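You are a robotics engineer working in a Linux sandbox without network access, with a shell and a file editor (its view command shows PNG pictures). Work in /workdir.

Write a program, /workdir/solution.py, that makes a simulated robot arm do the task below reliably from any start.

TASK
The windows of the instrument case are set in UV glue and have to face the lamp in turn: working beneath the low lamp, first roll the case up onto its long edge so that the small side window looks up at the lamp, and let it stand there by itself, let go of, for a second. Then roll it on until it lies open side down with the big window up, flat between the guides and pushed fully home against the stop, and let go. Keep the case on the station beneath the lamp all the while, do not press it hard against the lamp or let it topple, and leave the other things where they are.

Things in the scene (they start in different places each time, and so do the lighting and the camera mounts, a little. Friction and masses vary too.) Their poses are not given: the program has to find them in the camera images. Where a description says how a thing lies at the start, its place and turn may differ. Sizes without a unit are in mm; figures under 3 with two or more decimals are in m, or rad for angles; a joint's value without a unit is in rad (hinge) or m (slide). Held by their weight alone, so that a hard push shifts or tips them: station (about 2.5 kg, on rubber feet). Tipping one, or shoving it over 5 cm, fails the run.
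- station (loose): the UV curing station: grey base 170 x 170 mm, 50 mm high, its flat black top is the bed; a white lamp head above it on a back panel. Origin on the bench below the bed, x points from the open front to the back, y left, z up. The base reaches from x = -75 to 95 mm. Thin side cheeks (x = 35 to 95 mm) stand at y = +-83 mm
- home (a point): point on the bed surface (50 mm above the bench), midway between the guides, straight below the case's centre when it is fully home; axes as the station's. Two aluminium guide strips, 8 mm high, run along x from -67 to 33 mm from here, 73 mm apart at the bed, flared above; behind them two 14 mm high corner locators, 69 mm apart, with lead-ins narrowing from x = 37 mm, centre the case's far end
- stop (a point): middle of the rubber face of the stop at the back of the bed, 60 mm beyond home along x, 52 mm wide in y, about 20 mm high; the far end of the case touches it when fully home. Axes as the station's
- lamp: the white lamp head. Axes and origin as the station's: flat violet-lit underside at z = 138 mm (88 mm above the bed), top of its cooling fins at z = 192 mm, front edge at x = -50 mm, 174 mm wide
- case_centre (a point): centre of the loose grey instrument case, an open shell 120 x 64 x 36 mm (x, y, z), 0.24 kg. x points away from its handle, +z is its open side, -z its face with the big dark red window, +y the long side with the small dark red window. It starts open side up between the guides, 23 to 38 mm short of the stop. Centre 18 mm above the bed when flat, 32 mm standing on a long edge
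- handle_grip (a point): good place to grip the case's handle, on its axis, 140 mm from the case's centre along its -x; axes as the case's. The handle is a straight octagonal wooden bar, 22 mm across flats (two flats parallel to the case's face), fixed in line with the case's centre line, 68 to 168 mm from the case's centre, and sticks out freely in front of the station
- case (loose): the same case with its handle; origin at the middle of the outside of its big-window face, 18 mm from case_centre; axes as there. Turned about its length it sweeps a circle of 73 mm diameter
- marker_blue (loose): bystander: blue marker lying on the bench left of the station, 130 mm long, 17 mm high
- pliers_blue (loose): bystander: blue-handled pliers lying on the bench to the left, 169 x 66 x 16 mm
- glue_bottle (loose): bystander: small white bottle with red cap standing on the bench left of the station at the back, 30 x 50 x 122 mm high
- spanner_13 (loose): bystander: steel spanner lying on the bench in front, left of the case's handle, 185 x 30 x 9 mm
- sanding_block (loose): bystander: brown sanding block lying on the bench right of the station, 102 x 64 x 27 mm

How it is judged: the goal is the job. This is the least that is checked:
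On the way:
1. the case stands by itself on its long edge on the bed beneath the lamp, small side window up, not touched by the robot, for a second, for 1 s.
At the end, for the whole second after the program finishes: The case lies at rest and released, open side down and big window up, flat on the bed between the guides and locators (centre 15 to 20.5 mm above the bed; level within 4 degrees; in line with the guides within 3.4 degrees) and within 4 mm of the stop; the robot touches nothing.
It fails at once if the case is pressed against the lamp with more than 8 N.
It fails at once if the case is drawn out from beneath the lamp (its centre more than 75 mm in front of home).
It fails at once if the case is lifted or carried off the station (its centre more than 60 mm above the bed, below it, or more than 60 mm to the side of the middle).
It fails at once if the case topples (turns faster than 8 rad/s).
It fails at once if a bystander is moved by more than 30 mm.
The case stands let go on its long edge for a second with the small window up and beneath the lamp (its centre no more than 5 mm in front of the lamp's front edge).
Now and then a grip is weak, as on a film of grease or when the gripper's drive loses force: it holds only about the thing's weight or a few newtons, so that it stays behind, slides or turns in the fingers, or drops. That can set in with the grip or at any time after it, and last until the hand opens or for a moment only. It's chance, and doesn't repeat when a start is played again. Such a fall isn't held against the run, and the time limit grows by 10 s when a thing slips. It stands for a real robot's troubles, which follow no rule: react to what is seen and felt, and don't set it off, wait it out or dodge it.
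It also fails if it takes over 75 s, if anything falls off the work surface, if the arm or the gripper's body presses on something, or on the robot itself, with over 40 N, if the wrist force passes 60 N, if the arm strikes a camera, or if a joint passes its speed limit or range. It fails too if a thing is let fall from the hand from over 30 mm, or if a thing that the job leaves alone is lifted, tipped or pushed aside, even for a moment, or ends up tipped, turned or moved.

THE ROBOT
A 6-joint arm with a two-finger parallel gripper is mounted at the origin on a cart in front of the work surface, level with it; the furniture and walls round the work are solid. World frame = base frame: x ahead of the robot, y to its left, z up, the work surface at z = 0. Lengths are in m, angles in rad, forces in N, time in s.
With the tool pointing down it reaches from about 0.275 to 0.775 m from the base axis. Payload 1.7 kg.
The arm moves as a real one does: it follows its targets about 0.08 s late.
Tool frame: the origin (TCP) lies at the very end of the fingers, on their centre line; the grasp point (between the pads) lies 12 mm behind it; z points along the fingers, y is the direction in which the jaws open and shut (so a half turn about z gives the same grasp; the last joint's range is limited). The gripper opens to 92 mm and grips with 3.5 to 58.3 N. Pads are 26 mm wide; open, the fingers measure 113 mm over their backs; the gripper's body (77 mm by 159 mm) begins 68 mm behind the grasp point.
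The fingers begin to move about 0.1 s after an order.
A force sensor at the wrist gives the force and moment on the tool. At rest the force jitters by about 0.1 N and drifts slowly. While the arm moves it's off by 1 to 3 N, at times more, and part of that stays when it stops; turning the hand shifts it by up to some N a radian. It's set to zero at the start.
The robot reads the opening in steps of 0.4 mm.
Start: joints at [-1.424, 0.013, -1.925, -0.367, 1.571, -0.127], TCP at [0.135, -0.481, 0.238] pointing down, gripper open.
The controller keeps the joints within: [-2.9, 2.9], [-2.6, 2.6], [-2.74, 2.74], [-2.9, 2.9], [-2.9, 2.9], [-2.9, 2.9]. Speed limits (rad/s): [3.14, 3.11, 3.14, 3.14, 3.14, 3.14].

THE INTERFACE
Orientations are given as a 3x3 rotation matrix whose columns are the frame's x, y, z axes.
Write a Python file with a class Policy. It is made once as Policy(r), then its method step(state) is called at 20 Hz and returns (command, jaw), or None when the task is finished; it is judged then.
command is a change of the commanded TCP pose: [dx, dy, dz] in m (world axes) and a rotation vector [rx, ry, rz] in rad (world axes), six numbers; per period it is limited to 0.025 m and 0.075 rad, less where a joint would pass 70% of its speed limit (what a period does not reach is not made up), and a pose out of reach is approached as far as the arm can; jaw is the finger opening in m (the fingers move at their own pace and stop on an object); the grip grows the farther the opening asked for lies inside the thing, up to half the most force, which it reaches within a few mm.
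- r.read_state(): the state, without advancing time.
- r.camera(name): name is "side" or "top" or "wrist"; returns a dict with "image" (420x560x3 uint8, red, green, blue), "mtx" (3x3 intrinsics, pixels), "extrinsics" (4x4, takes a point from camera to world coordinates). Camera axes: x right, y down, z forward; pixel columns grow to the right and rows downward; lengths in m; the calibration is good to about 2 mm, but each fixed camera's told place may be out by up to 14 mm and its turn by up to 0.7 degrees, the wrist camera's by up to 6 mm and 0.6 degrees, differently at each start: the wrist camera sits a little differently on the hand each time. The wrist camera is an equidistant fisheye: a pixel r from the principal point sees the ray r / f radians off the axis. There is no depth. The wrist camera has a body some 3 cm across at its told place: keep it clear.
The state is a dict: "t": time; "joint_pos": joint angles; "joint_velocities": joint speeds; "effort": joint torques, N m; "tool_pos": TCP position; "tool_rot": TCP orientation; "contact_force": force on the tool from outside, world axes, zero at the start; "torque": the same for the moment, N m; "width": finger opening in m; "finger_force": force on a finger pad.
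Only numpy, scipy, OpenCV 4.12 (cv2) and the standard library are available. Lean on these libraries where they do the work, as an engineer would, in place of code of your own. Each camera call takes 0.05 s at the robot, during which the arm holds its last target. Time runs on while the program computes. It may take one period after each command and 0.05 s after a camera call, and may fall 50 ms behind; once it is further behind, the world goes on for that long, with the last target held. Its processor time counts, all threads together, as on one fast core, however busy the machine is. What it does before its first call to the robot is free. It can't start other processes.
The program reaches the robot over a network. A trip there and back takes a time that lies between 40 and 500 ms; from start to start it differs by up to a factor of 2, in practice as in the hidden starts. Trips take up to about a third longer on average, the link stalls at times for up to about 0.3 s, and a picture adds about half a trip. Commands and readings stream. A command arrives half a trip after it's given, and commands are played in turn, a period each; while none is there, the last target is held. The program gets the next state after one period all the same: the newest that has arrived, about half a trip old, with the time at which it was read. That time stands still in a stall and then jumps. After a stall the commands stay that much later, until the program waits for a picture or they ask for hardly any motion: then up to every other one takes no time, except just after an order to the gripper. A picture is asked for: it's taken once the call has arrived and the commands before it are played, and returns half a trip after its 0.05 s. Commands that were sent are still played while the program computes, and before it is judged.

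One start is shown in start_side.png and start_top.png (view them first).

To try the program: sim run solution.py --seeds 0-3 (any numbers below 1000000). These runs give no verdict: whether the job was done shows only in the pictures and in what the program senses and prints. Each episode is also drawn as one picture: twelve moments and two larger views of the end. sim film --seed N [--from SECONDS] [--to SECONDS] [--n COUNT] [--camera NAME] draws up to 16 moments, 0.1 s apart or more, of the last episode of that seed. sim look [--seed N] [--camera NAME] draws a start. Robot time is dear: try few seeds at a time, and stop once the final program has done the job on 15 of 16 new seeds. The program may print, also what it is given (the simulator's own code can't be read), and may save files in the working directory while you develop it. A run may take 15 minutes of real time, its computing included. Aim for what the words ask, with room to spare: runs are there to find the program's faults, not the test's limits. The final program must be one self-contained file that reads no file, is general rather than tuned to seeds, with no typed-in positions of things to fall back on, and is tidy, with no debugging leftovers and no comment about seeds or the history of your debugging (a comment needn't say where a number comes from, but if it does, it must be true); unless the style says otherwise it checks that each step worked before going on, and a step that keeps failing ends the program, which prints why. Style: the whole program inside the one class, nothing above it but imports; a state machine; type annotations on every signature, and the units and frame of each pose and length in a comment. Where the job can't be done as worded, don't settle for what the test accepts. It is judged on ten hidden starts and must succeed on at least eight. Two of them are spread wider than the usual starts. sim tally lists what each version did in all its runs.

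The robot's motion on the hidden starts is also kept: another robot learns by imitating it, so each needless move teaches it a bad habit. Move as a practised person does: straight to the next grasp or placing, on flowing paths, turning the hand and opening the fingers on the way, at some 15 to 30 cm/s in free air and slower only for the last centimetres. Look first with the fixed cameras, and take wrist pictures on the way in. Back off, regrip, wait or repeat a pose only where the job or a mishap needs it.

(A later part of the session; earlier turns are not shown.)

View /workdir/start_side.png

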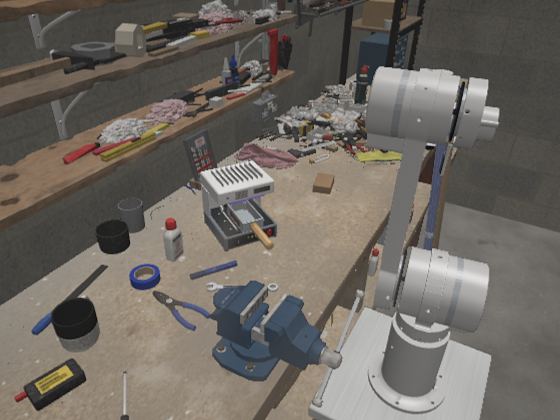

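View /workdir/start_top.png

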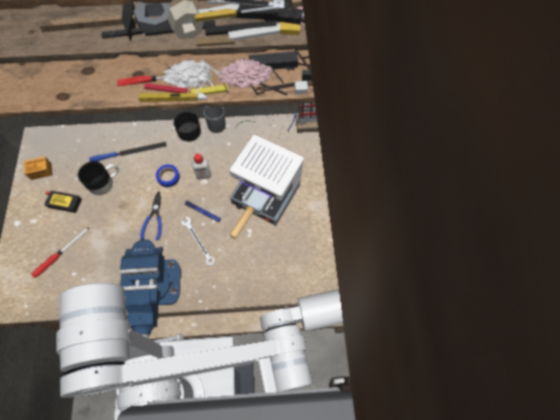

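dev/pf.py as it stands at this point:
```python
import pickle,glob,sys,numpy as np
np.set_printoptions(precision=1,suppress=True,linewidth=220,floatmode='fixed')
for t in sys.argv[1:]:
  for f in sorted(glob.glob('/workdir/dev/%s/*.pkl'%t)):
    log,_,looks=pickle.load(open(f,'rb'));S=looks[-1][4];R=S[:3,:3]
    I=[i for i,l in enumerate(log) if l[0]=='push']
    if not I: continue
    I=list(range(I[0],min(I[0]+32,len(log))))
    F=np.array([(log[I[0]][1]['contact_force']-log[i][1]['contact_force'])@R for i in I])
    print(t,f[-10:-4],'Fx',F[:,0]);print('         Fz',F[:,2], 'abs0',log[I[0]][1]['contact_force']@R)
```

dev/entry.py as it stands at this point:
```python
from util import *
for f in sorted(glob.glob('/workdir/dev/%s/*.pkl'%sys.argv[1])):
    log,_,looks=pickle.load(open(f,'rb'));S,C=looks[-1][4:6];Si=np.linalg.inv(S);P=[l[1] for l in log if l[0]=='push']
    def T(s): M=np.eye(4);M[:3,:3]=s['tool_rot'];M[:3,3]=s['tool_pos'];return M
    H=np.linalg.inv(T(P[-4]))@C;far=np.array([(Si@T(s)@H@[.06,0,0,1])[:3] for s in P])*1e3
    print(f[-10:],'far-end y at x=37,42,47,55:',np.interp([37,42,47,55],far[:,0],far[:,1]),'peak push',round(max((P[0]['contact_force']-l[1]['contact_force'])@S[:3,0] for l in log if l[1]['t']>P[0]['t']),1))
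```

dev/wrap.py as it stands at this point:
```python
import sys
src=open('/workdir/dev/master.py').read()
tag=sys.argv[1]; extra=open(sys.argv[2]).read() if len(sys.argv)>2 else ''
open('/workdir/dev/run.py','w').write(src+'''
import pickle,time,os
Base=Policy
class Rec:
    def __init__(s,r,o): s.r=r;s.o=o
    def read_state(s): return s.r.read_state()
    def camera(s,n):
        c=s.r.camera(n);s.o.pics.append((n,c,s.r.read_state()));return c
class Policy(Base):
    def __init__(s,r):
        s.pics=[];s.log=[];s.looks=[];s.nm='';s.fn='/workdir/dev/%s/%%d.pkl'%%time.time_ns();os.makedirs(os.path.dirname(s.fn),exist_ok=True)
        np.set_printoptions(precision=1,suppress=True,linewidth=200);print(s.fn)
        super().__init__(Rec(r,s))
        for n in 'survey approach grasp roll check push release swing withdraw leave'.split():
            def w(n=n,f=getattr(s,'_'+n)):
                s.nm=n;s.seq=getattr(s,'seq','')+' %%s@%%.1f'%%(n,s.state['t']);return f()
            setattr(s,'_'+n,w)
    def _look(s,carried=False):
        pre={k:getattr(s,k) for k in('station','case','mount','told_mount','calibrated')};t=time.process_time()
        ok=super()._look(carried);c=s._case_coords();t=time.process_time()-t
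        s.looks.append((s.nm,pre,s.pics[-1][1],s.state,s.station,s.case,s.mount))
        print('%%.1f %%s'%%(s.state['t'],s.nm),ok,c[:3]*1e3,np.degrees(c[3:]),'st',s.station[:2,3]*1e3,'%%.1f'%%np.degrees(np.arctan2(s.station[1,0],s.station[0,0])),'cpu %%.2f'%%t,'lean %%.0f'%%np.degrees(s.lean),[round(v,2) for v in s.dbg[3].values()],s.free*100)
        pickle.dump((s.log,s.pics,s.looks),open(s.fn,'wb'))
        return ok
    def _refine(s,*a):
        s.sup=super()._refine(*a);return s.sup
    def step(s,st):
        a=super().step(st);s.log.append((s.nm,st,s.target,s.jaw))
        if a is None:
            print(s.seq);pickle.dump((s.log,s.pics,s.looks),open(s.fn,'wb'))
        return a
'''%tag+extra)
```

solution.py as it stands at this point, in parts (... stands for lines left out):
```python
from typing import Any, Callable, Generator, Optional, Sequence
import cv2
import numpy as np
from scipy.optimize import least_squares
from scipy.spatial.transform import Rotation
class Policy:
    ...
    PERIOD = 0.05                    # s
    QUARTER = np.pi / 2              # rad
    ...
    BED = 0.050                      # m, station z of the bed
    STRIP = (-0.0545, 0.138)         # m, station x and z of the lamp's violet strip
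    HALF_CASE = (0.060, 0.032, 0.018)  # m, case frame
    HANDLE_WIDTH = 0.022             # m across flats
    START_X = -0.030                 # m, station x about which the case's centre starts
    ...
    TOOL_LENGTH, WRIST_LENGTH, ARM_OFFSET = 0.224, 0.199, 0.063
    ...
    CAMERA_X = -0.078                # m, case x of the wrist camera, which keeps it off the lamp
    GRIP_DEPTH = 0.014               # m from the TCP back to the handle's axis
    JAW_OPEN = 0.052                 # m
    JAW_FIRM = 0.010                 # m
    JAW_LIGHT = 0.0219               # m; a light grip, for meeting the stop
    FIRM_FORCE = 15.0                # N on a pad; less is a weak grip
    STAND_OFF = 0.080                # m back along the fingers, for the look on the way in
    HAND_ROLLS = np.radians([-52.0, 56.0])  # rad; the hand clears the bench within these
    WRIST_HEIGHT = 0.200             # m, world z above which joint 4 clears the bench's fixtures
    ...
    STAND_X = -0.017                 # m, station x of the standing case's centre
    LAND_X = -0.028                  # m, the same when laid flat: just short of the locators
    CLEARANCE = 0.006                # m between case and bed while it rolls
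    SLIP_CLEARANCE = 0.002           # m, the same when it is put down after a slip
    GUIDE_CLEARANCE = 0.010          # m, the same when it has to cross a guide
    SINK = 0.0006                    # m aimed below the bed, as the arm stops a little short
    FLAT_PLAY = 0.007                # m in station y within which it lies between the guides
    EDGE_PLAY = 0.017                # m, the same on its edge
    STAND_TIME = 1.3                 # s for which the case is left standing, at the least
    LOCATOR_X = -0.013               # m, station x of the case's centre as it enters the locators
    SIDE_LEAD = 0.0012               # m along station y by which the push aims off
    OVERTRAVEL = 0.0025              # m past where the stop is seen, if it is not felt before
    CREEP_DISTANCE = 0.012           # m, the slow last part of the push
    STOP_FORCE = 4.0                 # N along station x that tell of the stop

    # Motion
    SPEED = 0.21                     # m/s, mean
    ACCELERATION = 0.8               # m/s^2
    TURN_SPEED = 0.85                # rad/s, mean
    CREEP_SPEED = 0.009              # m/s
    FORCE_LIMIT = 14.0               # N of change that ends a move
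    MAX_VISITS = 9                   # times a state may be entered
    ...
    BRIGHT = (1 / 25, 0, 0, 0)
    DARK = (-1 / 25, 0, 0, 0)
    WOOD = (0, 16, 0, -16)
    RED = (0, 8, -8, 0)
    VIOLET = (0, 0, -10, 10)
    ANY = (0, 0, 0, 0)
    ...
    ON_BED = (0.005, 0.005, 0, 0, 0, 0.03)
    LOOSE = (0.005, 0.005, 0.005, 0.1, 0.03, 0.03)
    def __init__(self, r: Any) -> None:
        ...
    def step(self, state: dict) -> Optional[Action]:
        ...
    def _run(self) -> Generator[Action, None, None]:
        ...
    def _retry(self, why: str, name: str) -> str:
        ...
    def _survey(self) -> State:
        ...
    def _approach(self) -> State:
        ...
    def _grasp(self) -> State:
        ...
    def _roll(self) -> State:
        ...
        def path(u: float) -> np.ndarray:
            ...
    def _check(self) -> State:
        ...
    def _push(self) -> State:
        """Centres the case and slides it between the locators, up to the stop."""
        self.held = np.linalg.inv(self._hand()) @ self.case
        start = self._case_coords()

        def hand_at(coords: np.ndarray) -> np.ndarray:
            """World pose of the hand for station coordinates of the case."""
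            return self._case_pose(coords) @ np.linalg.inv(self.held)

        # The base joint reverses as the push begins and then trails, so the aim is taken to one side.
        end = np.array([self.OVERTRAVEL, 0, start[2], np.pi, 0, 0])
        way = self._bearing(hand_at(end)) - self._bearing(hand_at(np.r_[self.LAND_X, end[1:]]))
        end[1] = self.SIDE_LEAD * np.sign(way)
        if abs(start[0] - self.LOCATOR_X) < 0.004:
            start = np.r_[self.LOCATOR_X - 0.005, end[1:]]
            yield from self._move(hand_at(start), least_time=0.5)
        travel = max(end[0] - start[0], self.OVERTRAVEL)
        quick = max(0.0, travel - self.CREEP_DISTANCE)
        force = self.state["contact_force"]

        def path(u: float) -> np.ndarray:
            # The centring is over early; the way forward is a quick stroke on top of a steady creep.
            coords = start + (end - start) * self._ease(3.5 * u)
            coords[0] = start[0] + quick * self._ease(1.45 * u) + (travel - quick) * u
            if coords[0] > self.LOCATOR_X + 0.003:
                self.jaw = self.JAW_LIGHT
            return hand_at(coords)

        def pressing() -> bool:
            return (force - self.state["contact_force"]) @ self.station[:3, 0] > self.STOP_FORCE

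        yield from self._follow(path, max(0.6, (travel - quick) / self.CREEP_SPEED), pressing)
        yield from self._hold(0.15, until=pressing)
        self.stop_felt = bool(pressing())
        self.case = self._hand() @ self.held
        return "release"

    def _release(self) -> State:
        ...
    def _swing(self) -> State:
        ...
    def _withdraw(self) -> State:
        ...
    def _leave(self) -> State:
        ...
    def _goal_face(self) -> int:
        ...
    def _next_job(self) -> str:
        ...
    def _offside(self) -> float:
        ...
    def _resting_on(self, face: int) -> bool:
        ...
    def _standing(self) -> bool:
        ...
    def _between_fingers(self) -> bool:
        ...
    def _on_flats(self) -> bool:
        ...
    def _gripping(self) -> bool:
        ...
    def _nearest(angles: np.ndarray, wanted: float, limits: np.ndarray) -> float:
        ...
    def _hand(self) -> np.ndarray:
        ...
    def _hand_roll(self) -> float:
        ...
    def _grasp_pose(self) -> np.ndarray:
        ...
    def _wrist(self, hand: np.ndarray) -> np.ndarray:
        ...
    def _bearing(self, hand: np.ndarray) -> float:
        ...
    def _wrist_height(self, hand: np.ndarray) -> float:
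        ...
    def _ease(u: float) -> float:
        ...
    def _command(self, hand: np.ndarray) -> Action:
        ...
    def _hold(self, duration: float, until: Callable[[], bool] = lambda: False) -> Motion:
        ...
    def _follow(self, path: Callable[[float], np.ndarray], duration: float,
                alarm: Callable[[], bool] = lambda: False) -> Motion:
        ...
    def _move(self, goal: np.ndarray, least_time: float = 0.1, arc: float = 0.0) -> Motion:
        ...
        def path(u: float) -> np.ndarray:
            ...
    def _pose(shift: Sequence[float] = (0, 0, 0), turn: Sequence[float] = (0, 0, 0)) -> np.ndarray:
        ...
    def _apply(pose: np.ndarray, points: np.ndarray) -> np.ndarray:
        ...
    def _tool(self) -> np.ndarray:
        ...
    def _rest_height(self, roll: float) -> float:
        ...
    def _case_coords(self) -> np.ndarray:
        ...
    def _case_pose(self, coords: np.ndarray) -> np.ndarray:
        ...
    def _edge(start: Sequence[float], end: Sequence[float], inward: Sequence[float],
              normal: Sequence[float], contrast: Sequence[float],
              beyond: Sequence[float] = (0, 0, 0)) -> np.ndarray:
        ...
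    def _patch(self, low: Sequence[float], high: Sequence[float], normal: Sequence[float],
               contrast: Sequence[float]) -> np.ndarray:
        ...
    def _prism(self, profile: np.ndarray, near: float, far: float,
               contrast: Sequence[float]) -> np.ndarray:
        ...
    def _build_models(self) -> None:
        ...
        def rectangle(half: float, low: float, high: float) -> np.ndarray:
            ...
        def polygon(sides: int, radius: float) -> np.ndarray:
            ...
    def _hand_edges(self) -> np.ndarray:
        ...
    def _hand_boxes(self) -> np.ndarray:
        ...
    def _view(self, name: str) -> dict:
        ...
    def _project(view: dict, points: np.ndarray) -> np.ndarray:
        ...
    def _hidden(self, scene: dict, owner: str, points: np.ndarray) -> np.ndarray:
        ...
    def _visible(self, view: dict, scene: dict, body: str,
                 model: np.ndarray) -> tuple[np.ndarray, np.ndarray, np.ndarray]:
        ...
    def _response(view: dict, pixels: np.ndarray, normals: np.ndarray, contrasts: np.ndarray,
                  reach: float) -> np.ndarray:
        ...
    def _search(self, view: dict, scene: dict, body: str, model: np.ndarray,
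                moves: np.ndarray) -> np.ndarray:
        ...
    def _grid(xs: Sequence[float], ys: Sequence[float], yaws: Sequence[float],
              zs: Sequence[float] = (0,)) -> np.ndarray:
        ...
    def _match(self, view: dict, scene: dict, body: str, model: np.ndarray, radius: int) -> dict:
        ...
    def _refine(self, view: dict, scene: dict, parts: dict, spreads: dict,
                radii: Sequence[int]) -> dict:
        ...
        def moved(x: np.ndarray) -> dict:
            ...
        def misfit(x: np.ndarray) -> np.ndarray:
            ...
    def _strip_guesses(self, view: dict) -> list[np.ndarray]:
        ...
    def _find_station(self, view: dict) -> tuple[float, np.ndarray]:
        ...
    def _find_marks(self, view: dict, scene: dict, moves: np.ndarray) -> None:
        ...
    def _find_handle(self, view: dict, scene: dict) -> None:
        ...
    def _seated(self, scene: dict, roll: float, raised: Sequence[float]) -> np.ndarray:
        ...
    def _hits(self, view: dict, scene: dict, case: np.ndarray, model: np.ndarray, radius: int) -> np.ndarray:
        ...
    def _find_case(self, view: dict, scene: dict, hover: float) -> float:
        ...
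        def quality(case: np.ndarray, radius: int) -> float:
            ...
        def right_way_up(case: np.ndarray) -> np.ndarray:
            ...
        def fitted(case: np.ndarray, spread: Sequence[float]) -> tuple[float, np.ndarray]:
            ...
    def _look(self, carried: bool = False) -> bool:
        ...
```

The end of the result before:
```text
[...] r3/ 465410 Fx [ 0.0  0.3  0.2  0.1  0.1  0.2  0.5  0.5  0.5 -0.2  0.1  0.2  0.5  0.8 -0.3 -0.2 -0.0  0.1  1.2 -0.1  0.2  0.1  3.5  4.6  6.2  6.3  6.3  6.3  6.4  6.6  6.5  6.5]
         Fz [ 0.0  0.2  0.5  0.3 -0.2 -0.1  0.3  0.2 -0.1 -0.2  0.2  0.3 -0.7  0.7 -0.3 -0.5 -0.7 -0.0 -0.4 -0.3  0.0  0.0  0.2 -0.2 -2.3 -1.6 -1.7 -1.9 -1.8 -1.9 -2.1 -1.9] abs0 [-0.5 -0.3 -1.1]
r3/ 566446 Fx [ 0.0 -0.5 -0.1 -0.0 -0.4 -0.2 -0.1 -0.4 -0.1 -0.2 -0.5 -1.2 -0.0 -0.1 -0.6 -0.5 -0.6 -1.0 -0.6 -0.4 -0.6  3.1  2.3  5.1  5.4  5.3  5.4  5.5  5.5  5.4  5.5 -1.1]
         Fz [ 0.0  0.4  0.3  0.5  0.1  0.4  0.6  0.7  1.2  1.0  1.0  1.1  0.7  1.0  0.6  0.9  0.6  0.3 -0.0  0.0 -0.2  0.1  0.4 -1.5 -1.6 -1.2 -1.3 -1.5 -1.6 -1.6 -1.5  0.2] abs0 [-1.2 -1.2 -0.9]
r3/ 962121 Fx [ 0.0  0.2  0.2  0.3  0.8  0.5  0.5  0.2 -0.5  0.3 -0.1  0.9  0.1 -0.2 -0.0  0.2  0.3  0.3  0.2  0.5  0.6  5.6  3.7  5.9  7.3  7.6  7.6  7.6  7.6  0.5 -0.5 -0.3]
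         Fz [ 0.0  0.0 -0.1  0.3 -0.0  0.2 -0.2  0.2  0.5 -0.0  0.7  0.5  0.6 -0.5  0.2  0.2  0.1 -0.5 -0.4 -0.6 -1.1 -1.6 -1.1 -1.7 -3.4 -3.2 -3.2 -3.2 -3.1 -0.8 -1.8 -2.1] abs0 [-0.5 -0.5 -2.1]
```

```bash
cd /workdir && python3 - <<'EOF'
p='dev/master.py'
s=open(p).read()
def rep(a,b):
    global s
    assert s.count(a)==1,(a,s.count(a))
    s=s.replace(a,b)
rep("""    STOP_FORCE = 4.0                 # N along station x that tell of the stop
""","""    STOP_RANGE = 0.003               # m before home within which the stop is expected
    STOP_FORCE = 4.0                 # N along station x that tell of the stop there
    JAM_FORCE = 9.0                  # N, the same farther out, where sliding friction must not count
""")
rep("""        end = np.array([self.OVERTRAVEL, 0, start[2], np.pi, 0, 0])
""","""        end = np.array([self.OVERTRAVEL, 0, max(start[2], self._rest_height(np.pi)), np.pi, 0, 0])
""")
rep("""            return (force - self.state["contact_force"]) @ self.station[:3, 0] > self.STOP_FORCE
""","""            near = (np.linalg.inv(self.station) @ self._hand() @ self.held)[0, 3] > -self.STOP_RANGE
            resistance = (force - self.state["contact_force"]) @ self.station[:3, 0]
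            return bool(resistance > (self.STOP_FORCE if near else self.JAM_FORCE))
""")
rep("self.stop_felt = bool(pressing())","self.stop_felt = pressing()")
open(p,'w').write(s)
EOF
grep -v '#DBG' dev/master.py > solution.py; python3 dev/wrap.py r6; sim run dev/run.py --seeds 104-107; cd dev; python3 pf.py r6; python3 entry.py r6
```

```text
seed 104: ran (15.12 s, 0.72 s of it while the program computed)
  peaks (forces smoothed over 0.04 s; joint_speed as a share of its limit): {'wrist_N': 7.39, 'joint_speed': 0.44}
  printed:
    /workdir/dev/r6/1799221349917962222.pkl
    2.6 approach True [-32.8   0.9  68. ] [ 0.   0.  -0.1] st [ 555.  -304.6] -30.9 cpu 0.65 lean 5 [0.91, 0.99, 0.89] [89.2  0. ]
    5.9 check True [-16.3  -2.   81.4] [90.2  0.2 -0.6] st [ 554.8 -303.7] -30.8 cpu 1.45 lean 5 [0.98, 0.96, 0.73] [73.3 79.4]
    8.6 swing True [-16.5  -1.3  82. ] [90.   0.   0.1] st [ 555.  -304.4] -30.9 cpu 0.33 lean 5 [0.97, 0.99, 0.85] [85.  0.]
    11.2 check True [-27.8  -0.1  67.4] [180.1   0.    0.1] st [ 555. -304.] -30.9 cpu 0.33 lean 5 [0.98, 1.0, 0.93] [92.7  0. ]
    13.1 release True [-0.4  1.2 68. ] [180.    0.   -0.2] st [ 555.1 -304.5] -30.8 cpu 0.32 lean 5 [0.98, 0.91, 0.91] [91.2  0. ]
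    Done: the case has stood on its edge and lies big window up, seen at x = -0.4 mm, y = 1.2 mm from home.
     survey@0.0 approach@0.3 grasp@2.6 roll@3.8 check@5.7 release@5.9 swing@6.6 grasp@8.6 roll@9.1 check@11.0 push@11.2 release@12.5 leave@13.1
seed 105: ran (15.49 s, 0.53 s of it while the program computed)
  peaks (forces smoothed over 0.04 s; joint_speed as a share of its limit): {'wrist_N': 7.55, 'joint_speed': 0.44}
  printed:
    /workdir/dev/r6/1799221349272289525.pkl
    3.0 approach True [-32.3  -1.4  68. ] [0.  0.  0.4] st [ 577.  -225.6] -24.4 cpu 0.66 lean 5 [0.99, 0.99, 0.85] [85.  0.]
    6.4 check True [-16.6  -1.1  81.4] [90.2  0.1 -0.6] st [ 576.6 -225.4] -24.2 cpu 0.41 lean 5 [1.0, 0.99, 0.78] [78.1  0. ]
    8.9 swing True [-16.7  -0.8  82. ] [90.   0.   0.1] st [ 577.  -225.9] -24.4 cpu 0.33 lean 5 [1.0, 0.99, 0.85] [85.2  0. ]
    11.5 check True [-27.9   0.2  67.4] [180.1   0.    0.3] st [ 576.9 -225.6] -24.5 cpu 0.33 lean 5 [1.0, 1.0, 0.91] [91.2  0. ]
    13.4 release True [-0.5  1.4 68. ] [180.    0.   -0.3] st [ 577.1 -226.1] -24.3 cpu 0.41 lean 5 [0.99, 0.89, 0.9] [90.3  0. ]
    Done: the case has stood on its edge and lies big window up, seen at x = -0.5 mm, y = 1.4 mm from home.
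     survey@0.0 approach@0.5 grasp@3.0 roll@4.3 check@6.2 release@6.4 swing@6.9 grasp@8.9 roll@9.4 check@11.3 push@11.5 release@12.8 leave@13.4
seed 106: ran (15.08 s, 0.42 s of it while the program computed)
  peaks (forces smoothed over 0.04 s; joint_speed as a share of its limit): {'wrist_N': 8.06, 'joint_speed': 0.44}
  printed:
    /workdir/dev/r6/1799221349122392363.pkl
    2.8 approach True [-23.9  -1.6  68. ] [ 0.   0.  -0.5] st [ 593.9 -265.7] -25.3 cpu 0.61 lean 5 [0.99, 0.99, 0.93] [92.8  0. ]
    6.1 check True [-16.7  -1.5  81.4] [90.2  0.1 -0.7] st [ 593.9 -265.4] -25.2 cpu 0.37 lean 5 [0.99, 0.99, 0.76] [75.8  0. ]
    8.6 swing True [-16.7  -1.   82. ] [90.   0.  -0.1] st [ 594.2 -265.9] -25.4 cpu 0.34 lean 5 [1.0, 0.99, 0.87] [86.8  0. ]
    11.2 check True [-28.   -0.   67.5] [180.1   0.   -0. ] st [ 594.  -265.7] -25.4 cpu 0.31 lean 5 [0.99, 1.0, 0.89] [88.6  0. ]
    13.0 release True [-0.5  1.  68. ] [180.    0.   -0.3] st [ 594.1 -266.1] -25.2 cpu 0.46 lean 5 [0.98, 0.92, 0.93] [93.2  0. ]
    Done: the case has stood on its edge and lies big window up, seen at x = -0.5 mm, y = 1.0 mm from home.
     survey@0.0 approach@0.4 grasp@2.8 roll@4.0 check@5.9 release@6.1 swing@6.6 grasp@8.6 roll@9.1 check@11.0 push@11.2 release@12.4 leave@13.0
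seed 107: ran (15.15 s, 0.45 s of it while the program computed)
  peaks (forces smoothed over 0.04 s; joint_speed as a share of its limit): {'wrist_N': 7.96, 'joint_speed': 0.42}
  printed:
    /workdir/dev/r6/1799221349980964598.pkl
    2.7 approach True [-30.7  -1.8  68. ] [0.  0.  1.4] st [ 573.2 -318.4] -20.6 cpu 0.64 lean 2 [0.98, 0.98, 0.84] [84.5  0. ]
    6.0 check True [-17.1  -2.3  81.4] [90.3  0.2 -0.8] st [ 573.1 -317.8] -20.4 cpu 0.37 lean 2 [0.99, 1.0, 0.69] [69.2 87.6]
    8.6 swing True [-17.   -1.3  82. ] [90.  0. -0.] st [ 573.3 -318.4] -20.6 cpu 0.40 lean 2 [1.0, 0.99, 0.89] [88.7  0. ]
    11.2 check True [-28.1   0.2  67.4] [180.1   0.    0.2] st [ 573.4 -318.1] -20.6 cpu 0.34 lean 2 [0.98, 1.0, 0.89] [89.4  0. ]
    13.1 release True [-0.5  1.  68. ] [180.    0.   -0.3] st [ 573.7 -318.7] -20.5 cpu 0.40 lean 2 [0.99, 0.87, 0.91] [91.5  0. ]
    Done: the case has stood on its edge and lies big window up, seen at x = -0.5 mm, y = 1.0 mm from home.
     survey@0.0 approach@0.5 grasp@2.7 roll@3.9 check@5.8 release@6.0 swing@6.5 grasp@8.6 roll@9.1 check@10.9 push@11.2 release@12.4 leave@13.1
seed 104 drawn, picture: /workdir/pics/film_45_104.png
seed 105 drawn, picture: /workdir/pics/film_45_105.png
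seed 106 drawn, picture: /workdir/pics/film_45_106.png
seed 107 drawn, picture: /workdir/pics/film_45_107.png
4 run
r6 392363 Fx [ 0.0 -1.0 -0.7 -0.7 -0.2 -0.8 -0.7 -0.8 -0.1 -0.2 -0.7 -0.7 -0.5 -0.2 -0.8  0.0  0.2 -0.0 -0.1  0.2  0.0  0.1  3.2  4.1  5.6  6.7  7.3  7.7 -0.2 -0.7 -1.0 -0.6]
         Fz [ 0.0  0.9  1.0  1.1  1.2  0.9  1.0  1.8  1.3  0.7  1.4  0.7  0.9  1.2  1.1  0.9  0.6 -0.2 -0.1 -0.3 -0.2  0.3 -0.1 -0.5 -0.6 -0.6 -1.6 -1.8 -0.3 -1.2 -1.5 -1.0] abs0 [-0.8 -0.9 -0.9]
r6 289525 Fx [ 0.0 -0.9 -0.6 -0.6 -0.3 -0.6 -0.5 -0.8 -0.3 -0.1 -0.4 -0.4 -0.5 -0.5 -0.8 -1.3 -0.6 -0.6 -0.2  0.1  0.3  0.0  2.6  3.6  4.9  6.1  6.8  6.4 -0.5 -1.0 -0.9 -0.9]
         Fz [ 0.0  1.2  1.3  1.3  1.3  0.8  0.5  1.0  2.1  1.6  1.4  2.1  0.9  1.4  2.0  2.0  2.0  1.1  1.1  0.7  0.5  0.7  0.3 -0.0 -0.0 -0.1 -0.3 -0.3  0.4 -0.3 -0.6 -0.5] abs0 [-1.3 -0.5 -0.8]
r6 962222 Fx [ 0.0 -0.8 -0.5 -0.3 -0.4 -0.0  0.2  0.1 -0.3 -0.4  0.1  0.2 -0.0 -0.5 -0.3  0.6  0.4 -0.2 -0.0 -0.0 -0.8 -0.4  2.3  3.1  4.8  5.8  6.4  6.5  6.5 -0.0 -0.7 -0.7]
         Fz [ 0.0  0.8  1.0  0.9  0.6  0.3  0.1 -0.5 -0.6  0.1  0.3  0.8  0.6  1.2  1.5  0.7 -0.1  0.2  0.2 -0.1 -0.4 -0.3 -0.7 -1.1 -1.0 -1.0 -0.9 -1.2 -1.2 -0.2 -1.6 -1.6] abs0 [-1.0  0.2 -1.2]
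r6 964598 Fx [ 0.0 -0.7 -0.6 -0.4 -0.7 -0.5 -0.3 -0.5 -0.5  0.4 -0.6 -0.4 -1.0 -0.5  0.1 -0.1  0.1  1.0  0.4 -0.0 -0.5  0.1  3.1  4.1  5.2  6.4  7.2  7.5  0.3 -1.0 -0.7 -0.6]
         Fz [ 0.0  0.4  0.3  0.6  0.9 -0.1 -0.4 -1.0  0.1  0.2  0.3  0.5  0.2  0.4  0.4  0.7  0.9 -0.1 -0.6 -0.2 -0.4 -0.4 -1.5 -1.1 -1.1 -1.3 -1.5 -2.2 -0.9 -1.6 -1.6 -1.7] abs0 [-0.3  1.1 -1.5]
392363.pkl far-end y at x=37,42,47,55: [-1.22 -1.92 -0.8   0.47] peak push 7.7
289525.pkl far-end y at x=37,42,47,55: [-0.66 -1.1   0.01  0.78] peak push 6.8
962222.pkl far-end y at x=37,42,47,55: [-1.4  -1.07 -0.03  0.68] peak push 6.5
964598.pkl far-end y at x=37,42,47,55: [-1.15 -1.06  0.06  0.76] peak push 7.5
```

```bash
cd /workdir && md5sum solution.py; sim run solution.py --seeds 200-203 | grep -v drawn; sim run solution.py --seeds 204-207 | grep -v 'drawn'
```

```text
c5536c86da2a0054dd08f5669e17218f  solution.py
seed 200: ran (19.62 s, 0.95 s of it while the program computed)
  peaks (forces smoothed over 0.04 s; joint_speed as a share of its limit): {'wrist_N': 7.21, 'joint_speed': 0.44}
  printed:
    9.9 s: the case turned in the fingers or caught on something; going to 'check'.
    10.3 s: the case is not down on the bed; going to 'roll'.
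    12.0 s: the case needs a fresh grip; going to 'release'.
    12.8 s: the case is not yet where it belongs; going to 'grasp'.
    Done: the case has stood on its edge and lies big window up, seen at x = -0.6 mm, y = 1.6 mm from home.
seed 201: ran (15.11 s, 0.81 s of it while the program computed)
  peaks (forces smoothed over 0.04 s; joint_speed as a share of its limit): {'wrist_N': 6.52, 'joint_speed': 0.43}
  printed:
    Done: the case has stood on its edge and lies big window up, seen at x = -0.6 mm, y = 1.2 mm from home.
seed 202: ran (14.13 s, 0.36 s of it while the program computed)
  peaks (forces smoothed over 0.04 s; joint_speed as a share of its limit): {'wrist_N': 5.65, 'joint_speed': 0.51}
  printed:
    Done: the case has stood on its edge and lies big window up, seen at x = -0.7 mm, y = 1.5 mm from home.
seed 203: ran (15.0 s, 0.37 s of it while the program computed)
  peaks (forces smoothed over 0.04 s; joint_speed as a share of its limit): {'wrist_N': 7.28, 'joint_speed': 0.44}
  printed:
    Done: the case has stood on its edge and lies big window up, seen at x = -0.4 mm, y = 1.3 mm from home.
4 run
seed 204: ran (14.43 s, 0.28 s of it while the program computed)
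  peaks (forces smoothed over 0.04 s; joint_speed as a share of its limit): {'wrist_N': 6.62, 'joint_speed': 0.44}
  printed:
    Done: the case has stood on its edge and lies big window up, seen at x = -0.6 mm, y = 1.4 mm from home.
seed 205: ran (15.33 s, 0.35 s of it while the program computed)
  peaks (forces smoothed over 0.04 s; joint_speed as a share of its limit): {'wrist_N': 8.66, 'joint_speed': 0.44}
  printed:
    Done: the case has stood on its edge and lies big window up, seen at x = -0.9 mm, y = 1.2 mm from home.
seed 206: ran (18.42 s, 0.96 s of it while the program computed)
  peaks (forces smoothed over 0.04 s; joint_speed as a share of its limit): {'wrist_N': 6.58, 'joint_speed': 0.4}
  printed:
    9.1 s: the case turned in the fingers or caught on something; going to 'check'.
    9.4 s: the case is not down on the bed; going to 'roll'.
    10.8 s: the case needs a fresh grip; going to 'release'.
    11.6 s: the case is not yet where it belongs; going to 'grasp'.
    Done: the case has stood on its edge and lies big window up, seen at x = -0.5 mm, y = 1.6 mm from home.
seed 207: ran (14.65 s, 0.36 s of it while the program computed)
  peaks (forces smoothed over 0.04 s; joint_speed as a share of its limit): {'wrist_N': 7.83, 'joint_speed': 0.43}
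  printed:
    Done: the case has stood on its edge and lies big window up, seen at x = -0.9 mm, y = 0.4 mm from home.
4 run
```

```bash
cd /workdir && sim film --seed 200 --from 9.0 --to 12.0 --n 16 --camera wrist; sim film --seed 206 --from 8.3 --to 11.3 --n 16 --camera wrist
```

```text
picture: /workdir/pics/part_0_200.png
picture: /workdir/pics/part_1_206.png
```

View /workdir/pics/part_0_200.png

View /workdir/pics/part_1_206.png

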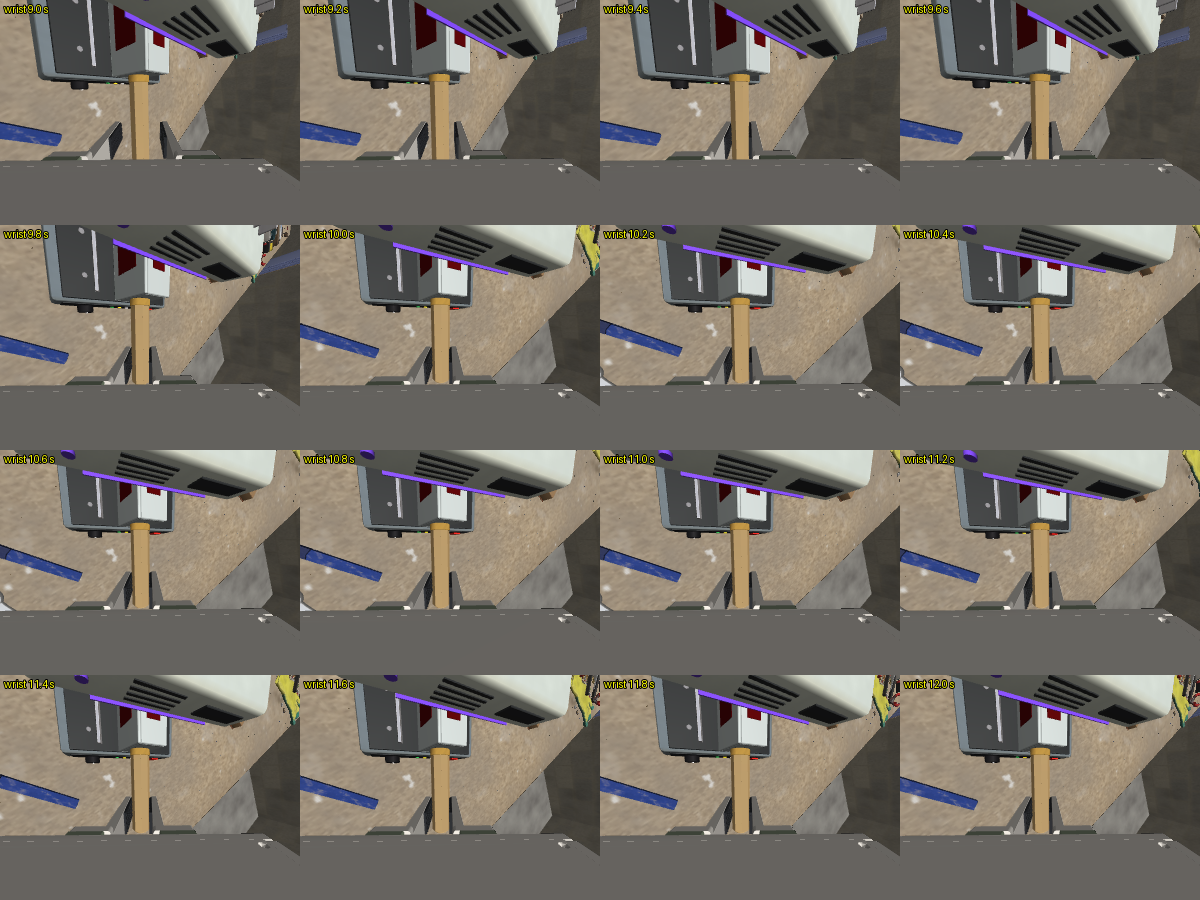

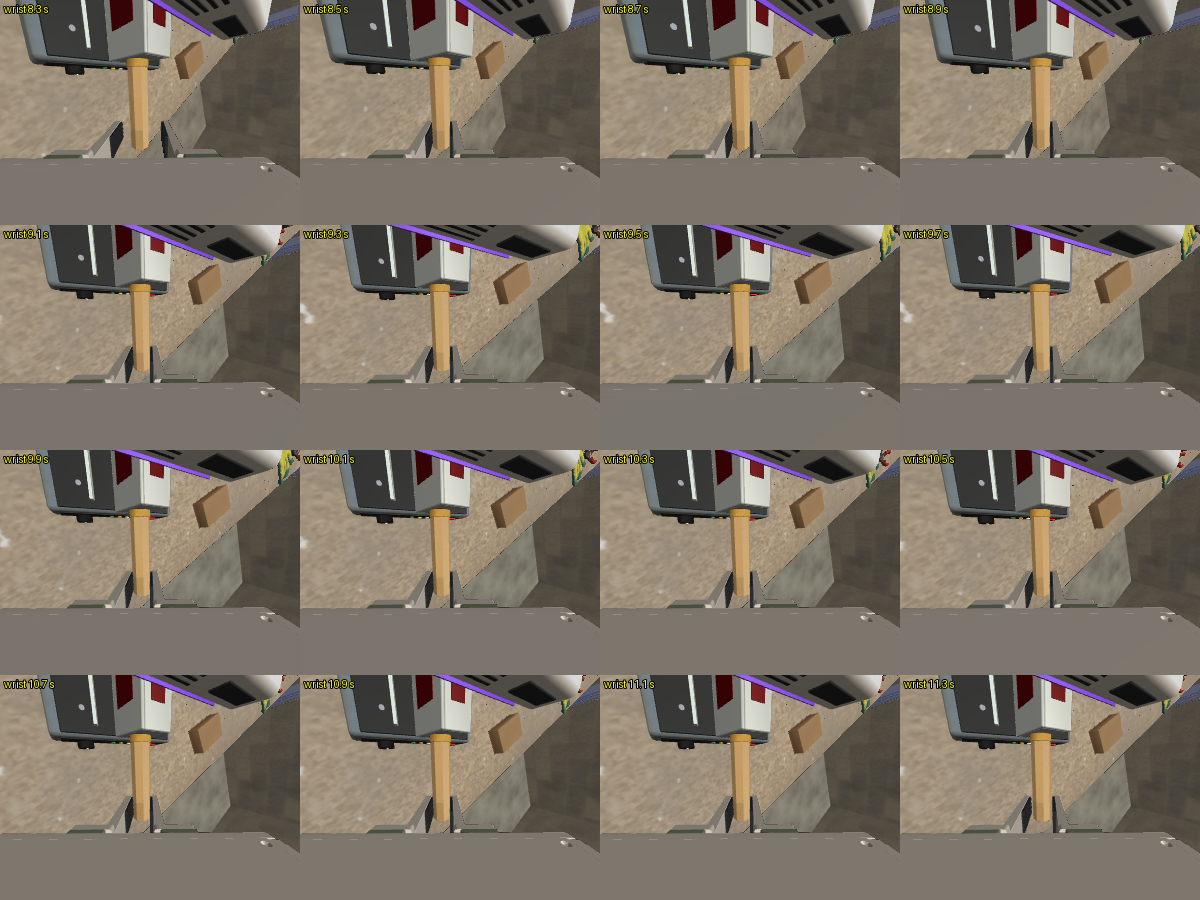

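```bash
cd /workdir && sim run solution.py --seeds 208-211 | grep -v drawn; sim run solution.py --seeds 212-215 | grep -v 'drawn'; ls -t pics | head -20
```

```text
seed 208: ran (15.18 s, 0.37 s of it while the program computed)
  peaks (forces smoothed over 0.04 s; joint_speed as a share of its limit): {'wrist_N': 8.26, 'joint_speed': 0.44}
  printed:
    Done: the case has stood on its edge and lies big window up, seen at x = -0.6 mm, y = 0.8 mm from home.
seed 209: ran (14.72 s, 0.37 s of it while the program computed)
  peaks (forces smoothed over 0.04 s; joint_speed as a share of its limit): {'wrist_N': 7.41, 'joint_speed': 0.44}
  printed:
    Done: the case has stood on its edge and lies big window up, seen at x = -0.6 mm, y = 1.4 mm from home.
seed 210: ran (14.24 s, 0.32 s of it while the program computed)
  peaks (forces smoothed over 0.04 s; joint_speed as a share of its limit): {'wrist_N': 5.71, 'joint_speed': 0.41}
  printed:
    Done: the case has stood on its edge and lies big window up, seen at x = -0.5 mm, y = 1.1 mm from home.
seed 211: ran (14.88 s, 0.58 s of it while the program computed)
  peaks (forces smoothed over 0.04 s; joint_speed as a share of its limit): {'wrist_N': 9.28, 'joint_speed': 0.4}
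  printed:
    Done: the case has stood on its edge and lies big window up, seen at x = -0.5 mm, y = 1.1 mm from home.
4 run
seed 212: ran (14.01 s, 0.38 s of it while the program computed)
  peaks (forces smoothed over 0.04 s; joint_speed as a share of its limit): {'wrist_N': 6.37, 'joint_speed': 0.49}
  printed:
    Done: the case has stood on its edge and lies big window up, seen at x = -0.8 mm, y = 1.3 mm from home.
seed 213: ran (15.68 s, 0.51 s of it while the program computed)
  peaks (forces smoothed over 0.04 s; joint_speed as a share of its limit): {'wrist_N': 13.25, 'joint_speed': 0.44}
  printed:
    Done: the case has stood on its edge and lies big window up, seen at x = -0.5 mm, y = 1.7 mm from home.
seed 214: ran (15.0 s, 0.4 s of it while the program computed)
  peaks (forces smoothed over 0.04 s; joint_speed as a share of its limit): {'wrist_N': 7.63, 'joint_speed': 0.44}
  printed:
    Done: the case has stood on its edge and lies big window up, seen at x = -0.5 mm, y = 1.1 mm from home.
seed 215: ran (15.24 s, 0.34 s of it while the program computed)
  peaks (forces smoothed over 0.04 s; joint_speed as a share of its limit): {'wrist_N': 8.11, 'joint_speed': 0.41}
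  printed:
    Done: the case has stood on its edge and lies big window up, seen at x = -0.5 mm, y = 0.7 mm from home.
4 run
film_61_215.png
film_61_214.png
film_61_213.png
film_61_212.png
film_57_211.png
film_57_210.png
film_57_209.png
film_57_208.png
part_1_206.png
part_0_200.png
film_53_207.png
film_53_206.png
film_53_205.png
film_53_204.png
film_49_203.png
film_49_202.png
film_49_201.png
film_49_200.png
film_45_107.png
film_45_106.png
```

```bash
cd /workdir && python3 - <<'EOF'
import cv2,glob,numpy as np
ims=[]
for s in range(200,216):
    im=cv2.imread(glob.glob(f'pics/film_*_{s}.png')[0])[675:1010,60:540]
    im=cv2.resize(im,(360,251));cv2.putText(im,str(s),(5,240),0,.7,(0,255,255),2);ims.append(im)
cv2.imwrite('dev/ends.png',np.vstack([np.hstack(ims[i:i+4]) for i in range(0,16,4)]))
EOF
sim film --seed 213 --from 5.5 --to 10 --n 16 --camera wrist; sim tally; md5sum solution.py; grep -n -i 'dbg\|seed\|self.free' solution.py; head -8 solution.py
```

View /workdir/dev/ends.png

```text
picture: /workdir/pics/part_2_213.png
versions 1-2: 3 runs
version 3, dev/probe0.py: 12 runs, on seeds 2-13; peak wrist force 0 N, highest fall 0 mm, largest shift of a thing to be left alone 0 mm
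version 4, dev/probe1.py: 1 runs, on seeds 0; peak wrist force 1 N, highest fall 0 mm, largest shift of a thing to be left alone 0 mm
version 5, dev/run.py: 1 runs, on seeds 0; peak wrist force 2 N, highest fall 0 mm, largest shift of a thing to be left alone 0 mm
version 6, dev/run.py: 1 runs, on seeds 0; peak wrist force 12 N, highest fall 0 mm, largest shift of a thing to be left alone 0 mm
version 7, dev/run.py: 4 runs, on seeds 1-4; peak wrist force 25 N, highest fall 0 mm, largest shift of a thing to be left alone 0 mm
version 8, dev/run.py: 4 runs, on seeds 3-6; peak wrist force 8 N, highest fall 0 mm, largest shift of a thing to be left alone 0 mm
version 9, dev/run.py: 4 runs, on seeds 7-10; peak wrist force 21 N, highest fall 0 mm, largest shift of a thing to be left alone 0 mm
version 10, dev/run.py: 6 runs, on seeds 10-15; peak wrist force 12 N, highest fall 0 mm, largest shift of a thing to be left alone 0 mm
version 11, solution.py: 4 runs, on seeds 100-103; peak wrist force 12 N, highest fall 0 mm, largest shift of a thing to be left alone 0 mm
version 12, dev/run.py: 1 runs, on seeds 102; peak wrist force 7 N, highest fall 0 mm, largest shift of a thing to be left alone 0 mm
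version 13, dev/run.py: 4 runs, on seeds 104-107; peak wrist force 8 N, highest fall 0 mm, largest shift of a thing to be left alone 0 mm
version 14, solution.py as it stands: 16 runs, on seeds 200-215; peak wrist force 13 N, highest fall 0 mm, largest shift of a thing to be left alone 0 mm
c5536c86da2a0054dd08f5669e17218f  solution.py
from typing import Any, Callable, Generator, Optional, Sequence

import cv2
import numpy as np
from scipy.optimize import least_squares
from scipy.spatial.transform import Rotation
```

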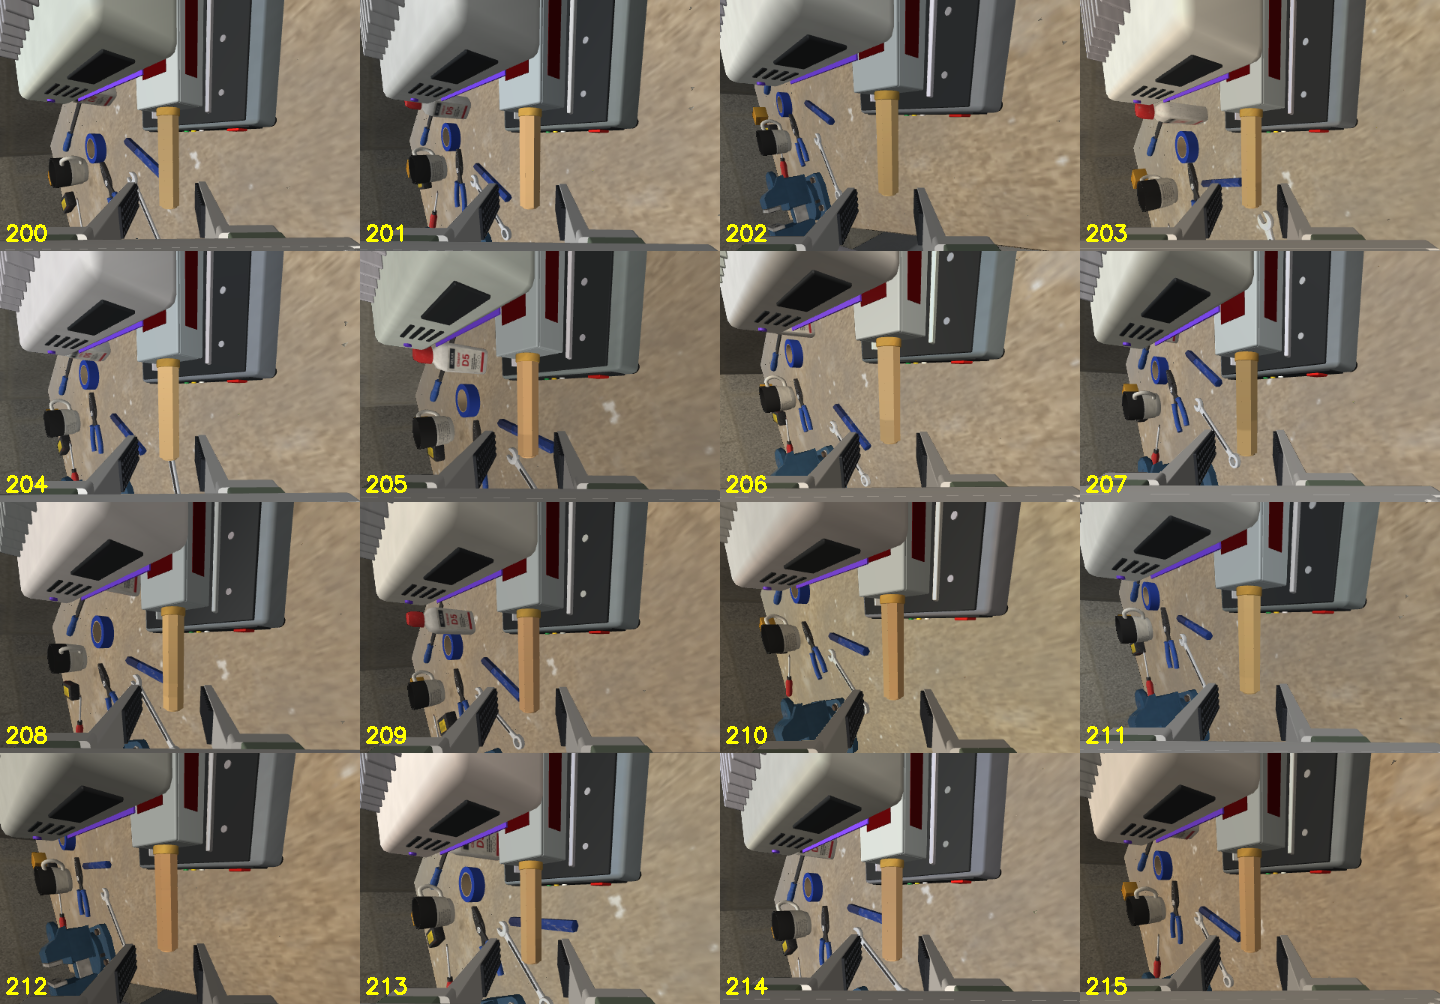

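View /workdir/pics/part_2_213.png

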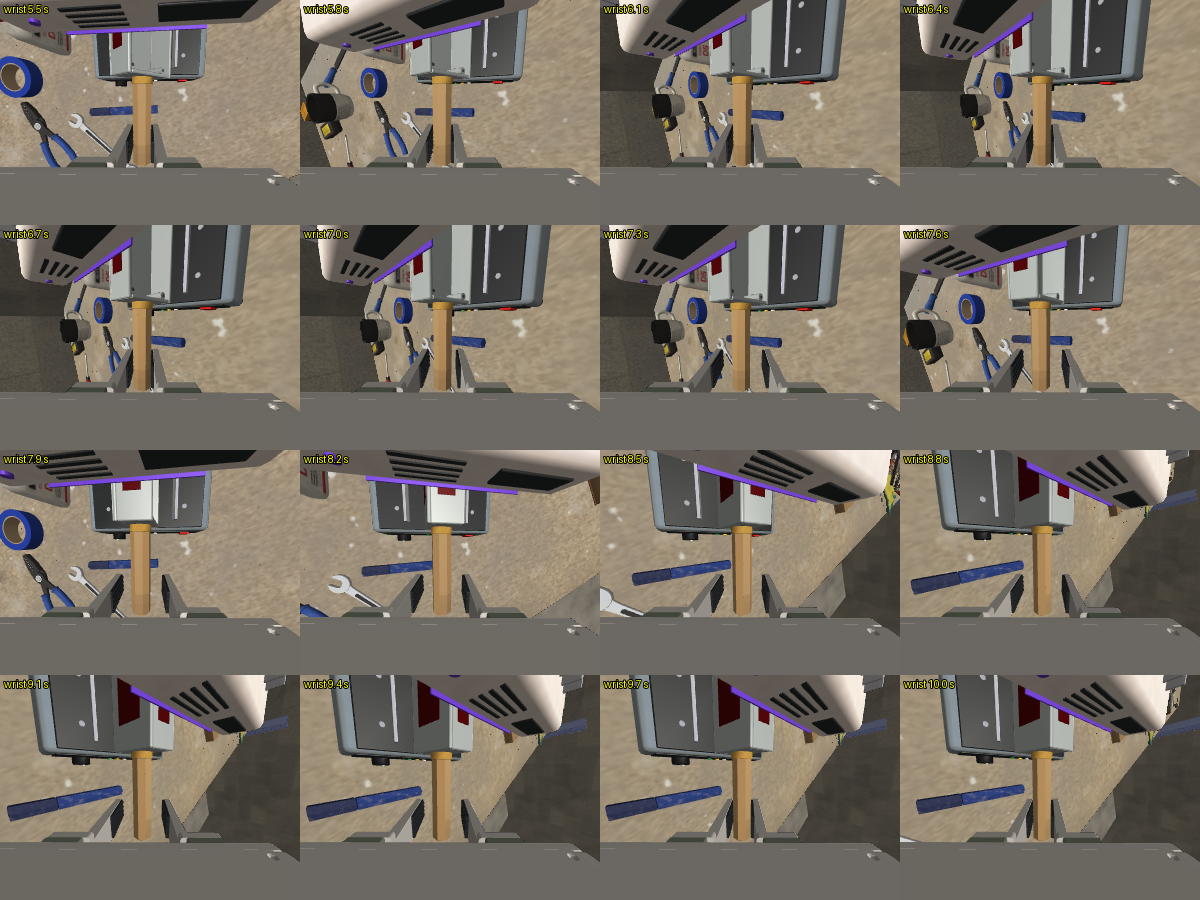

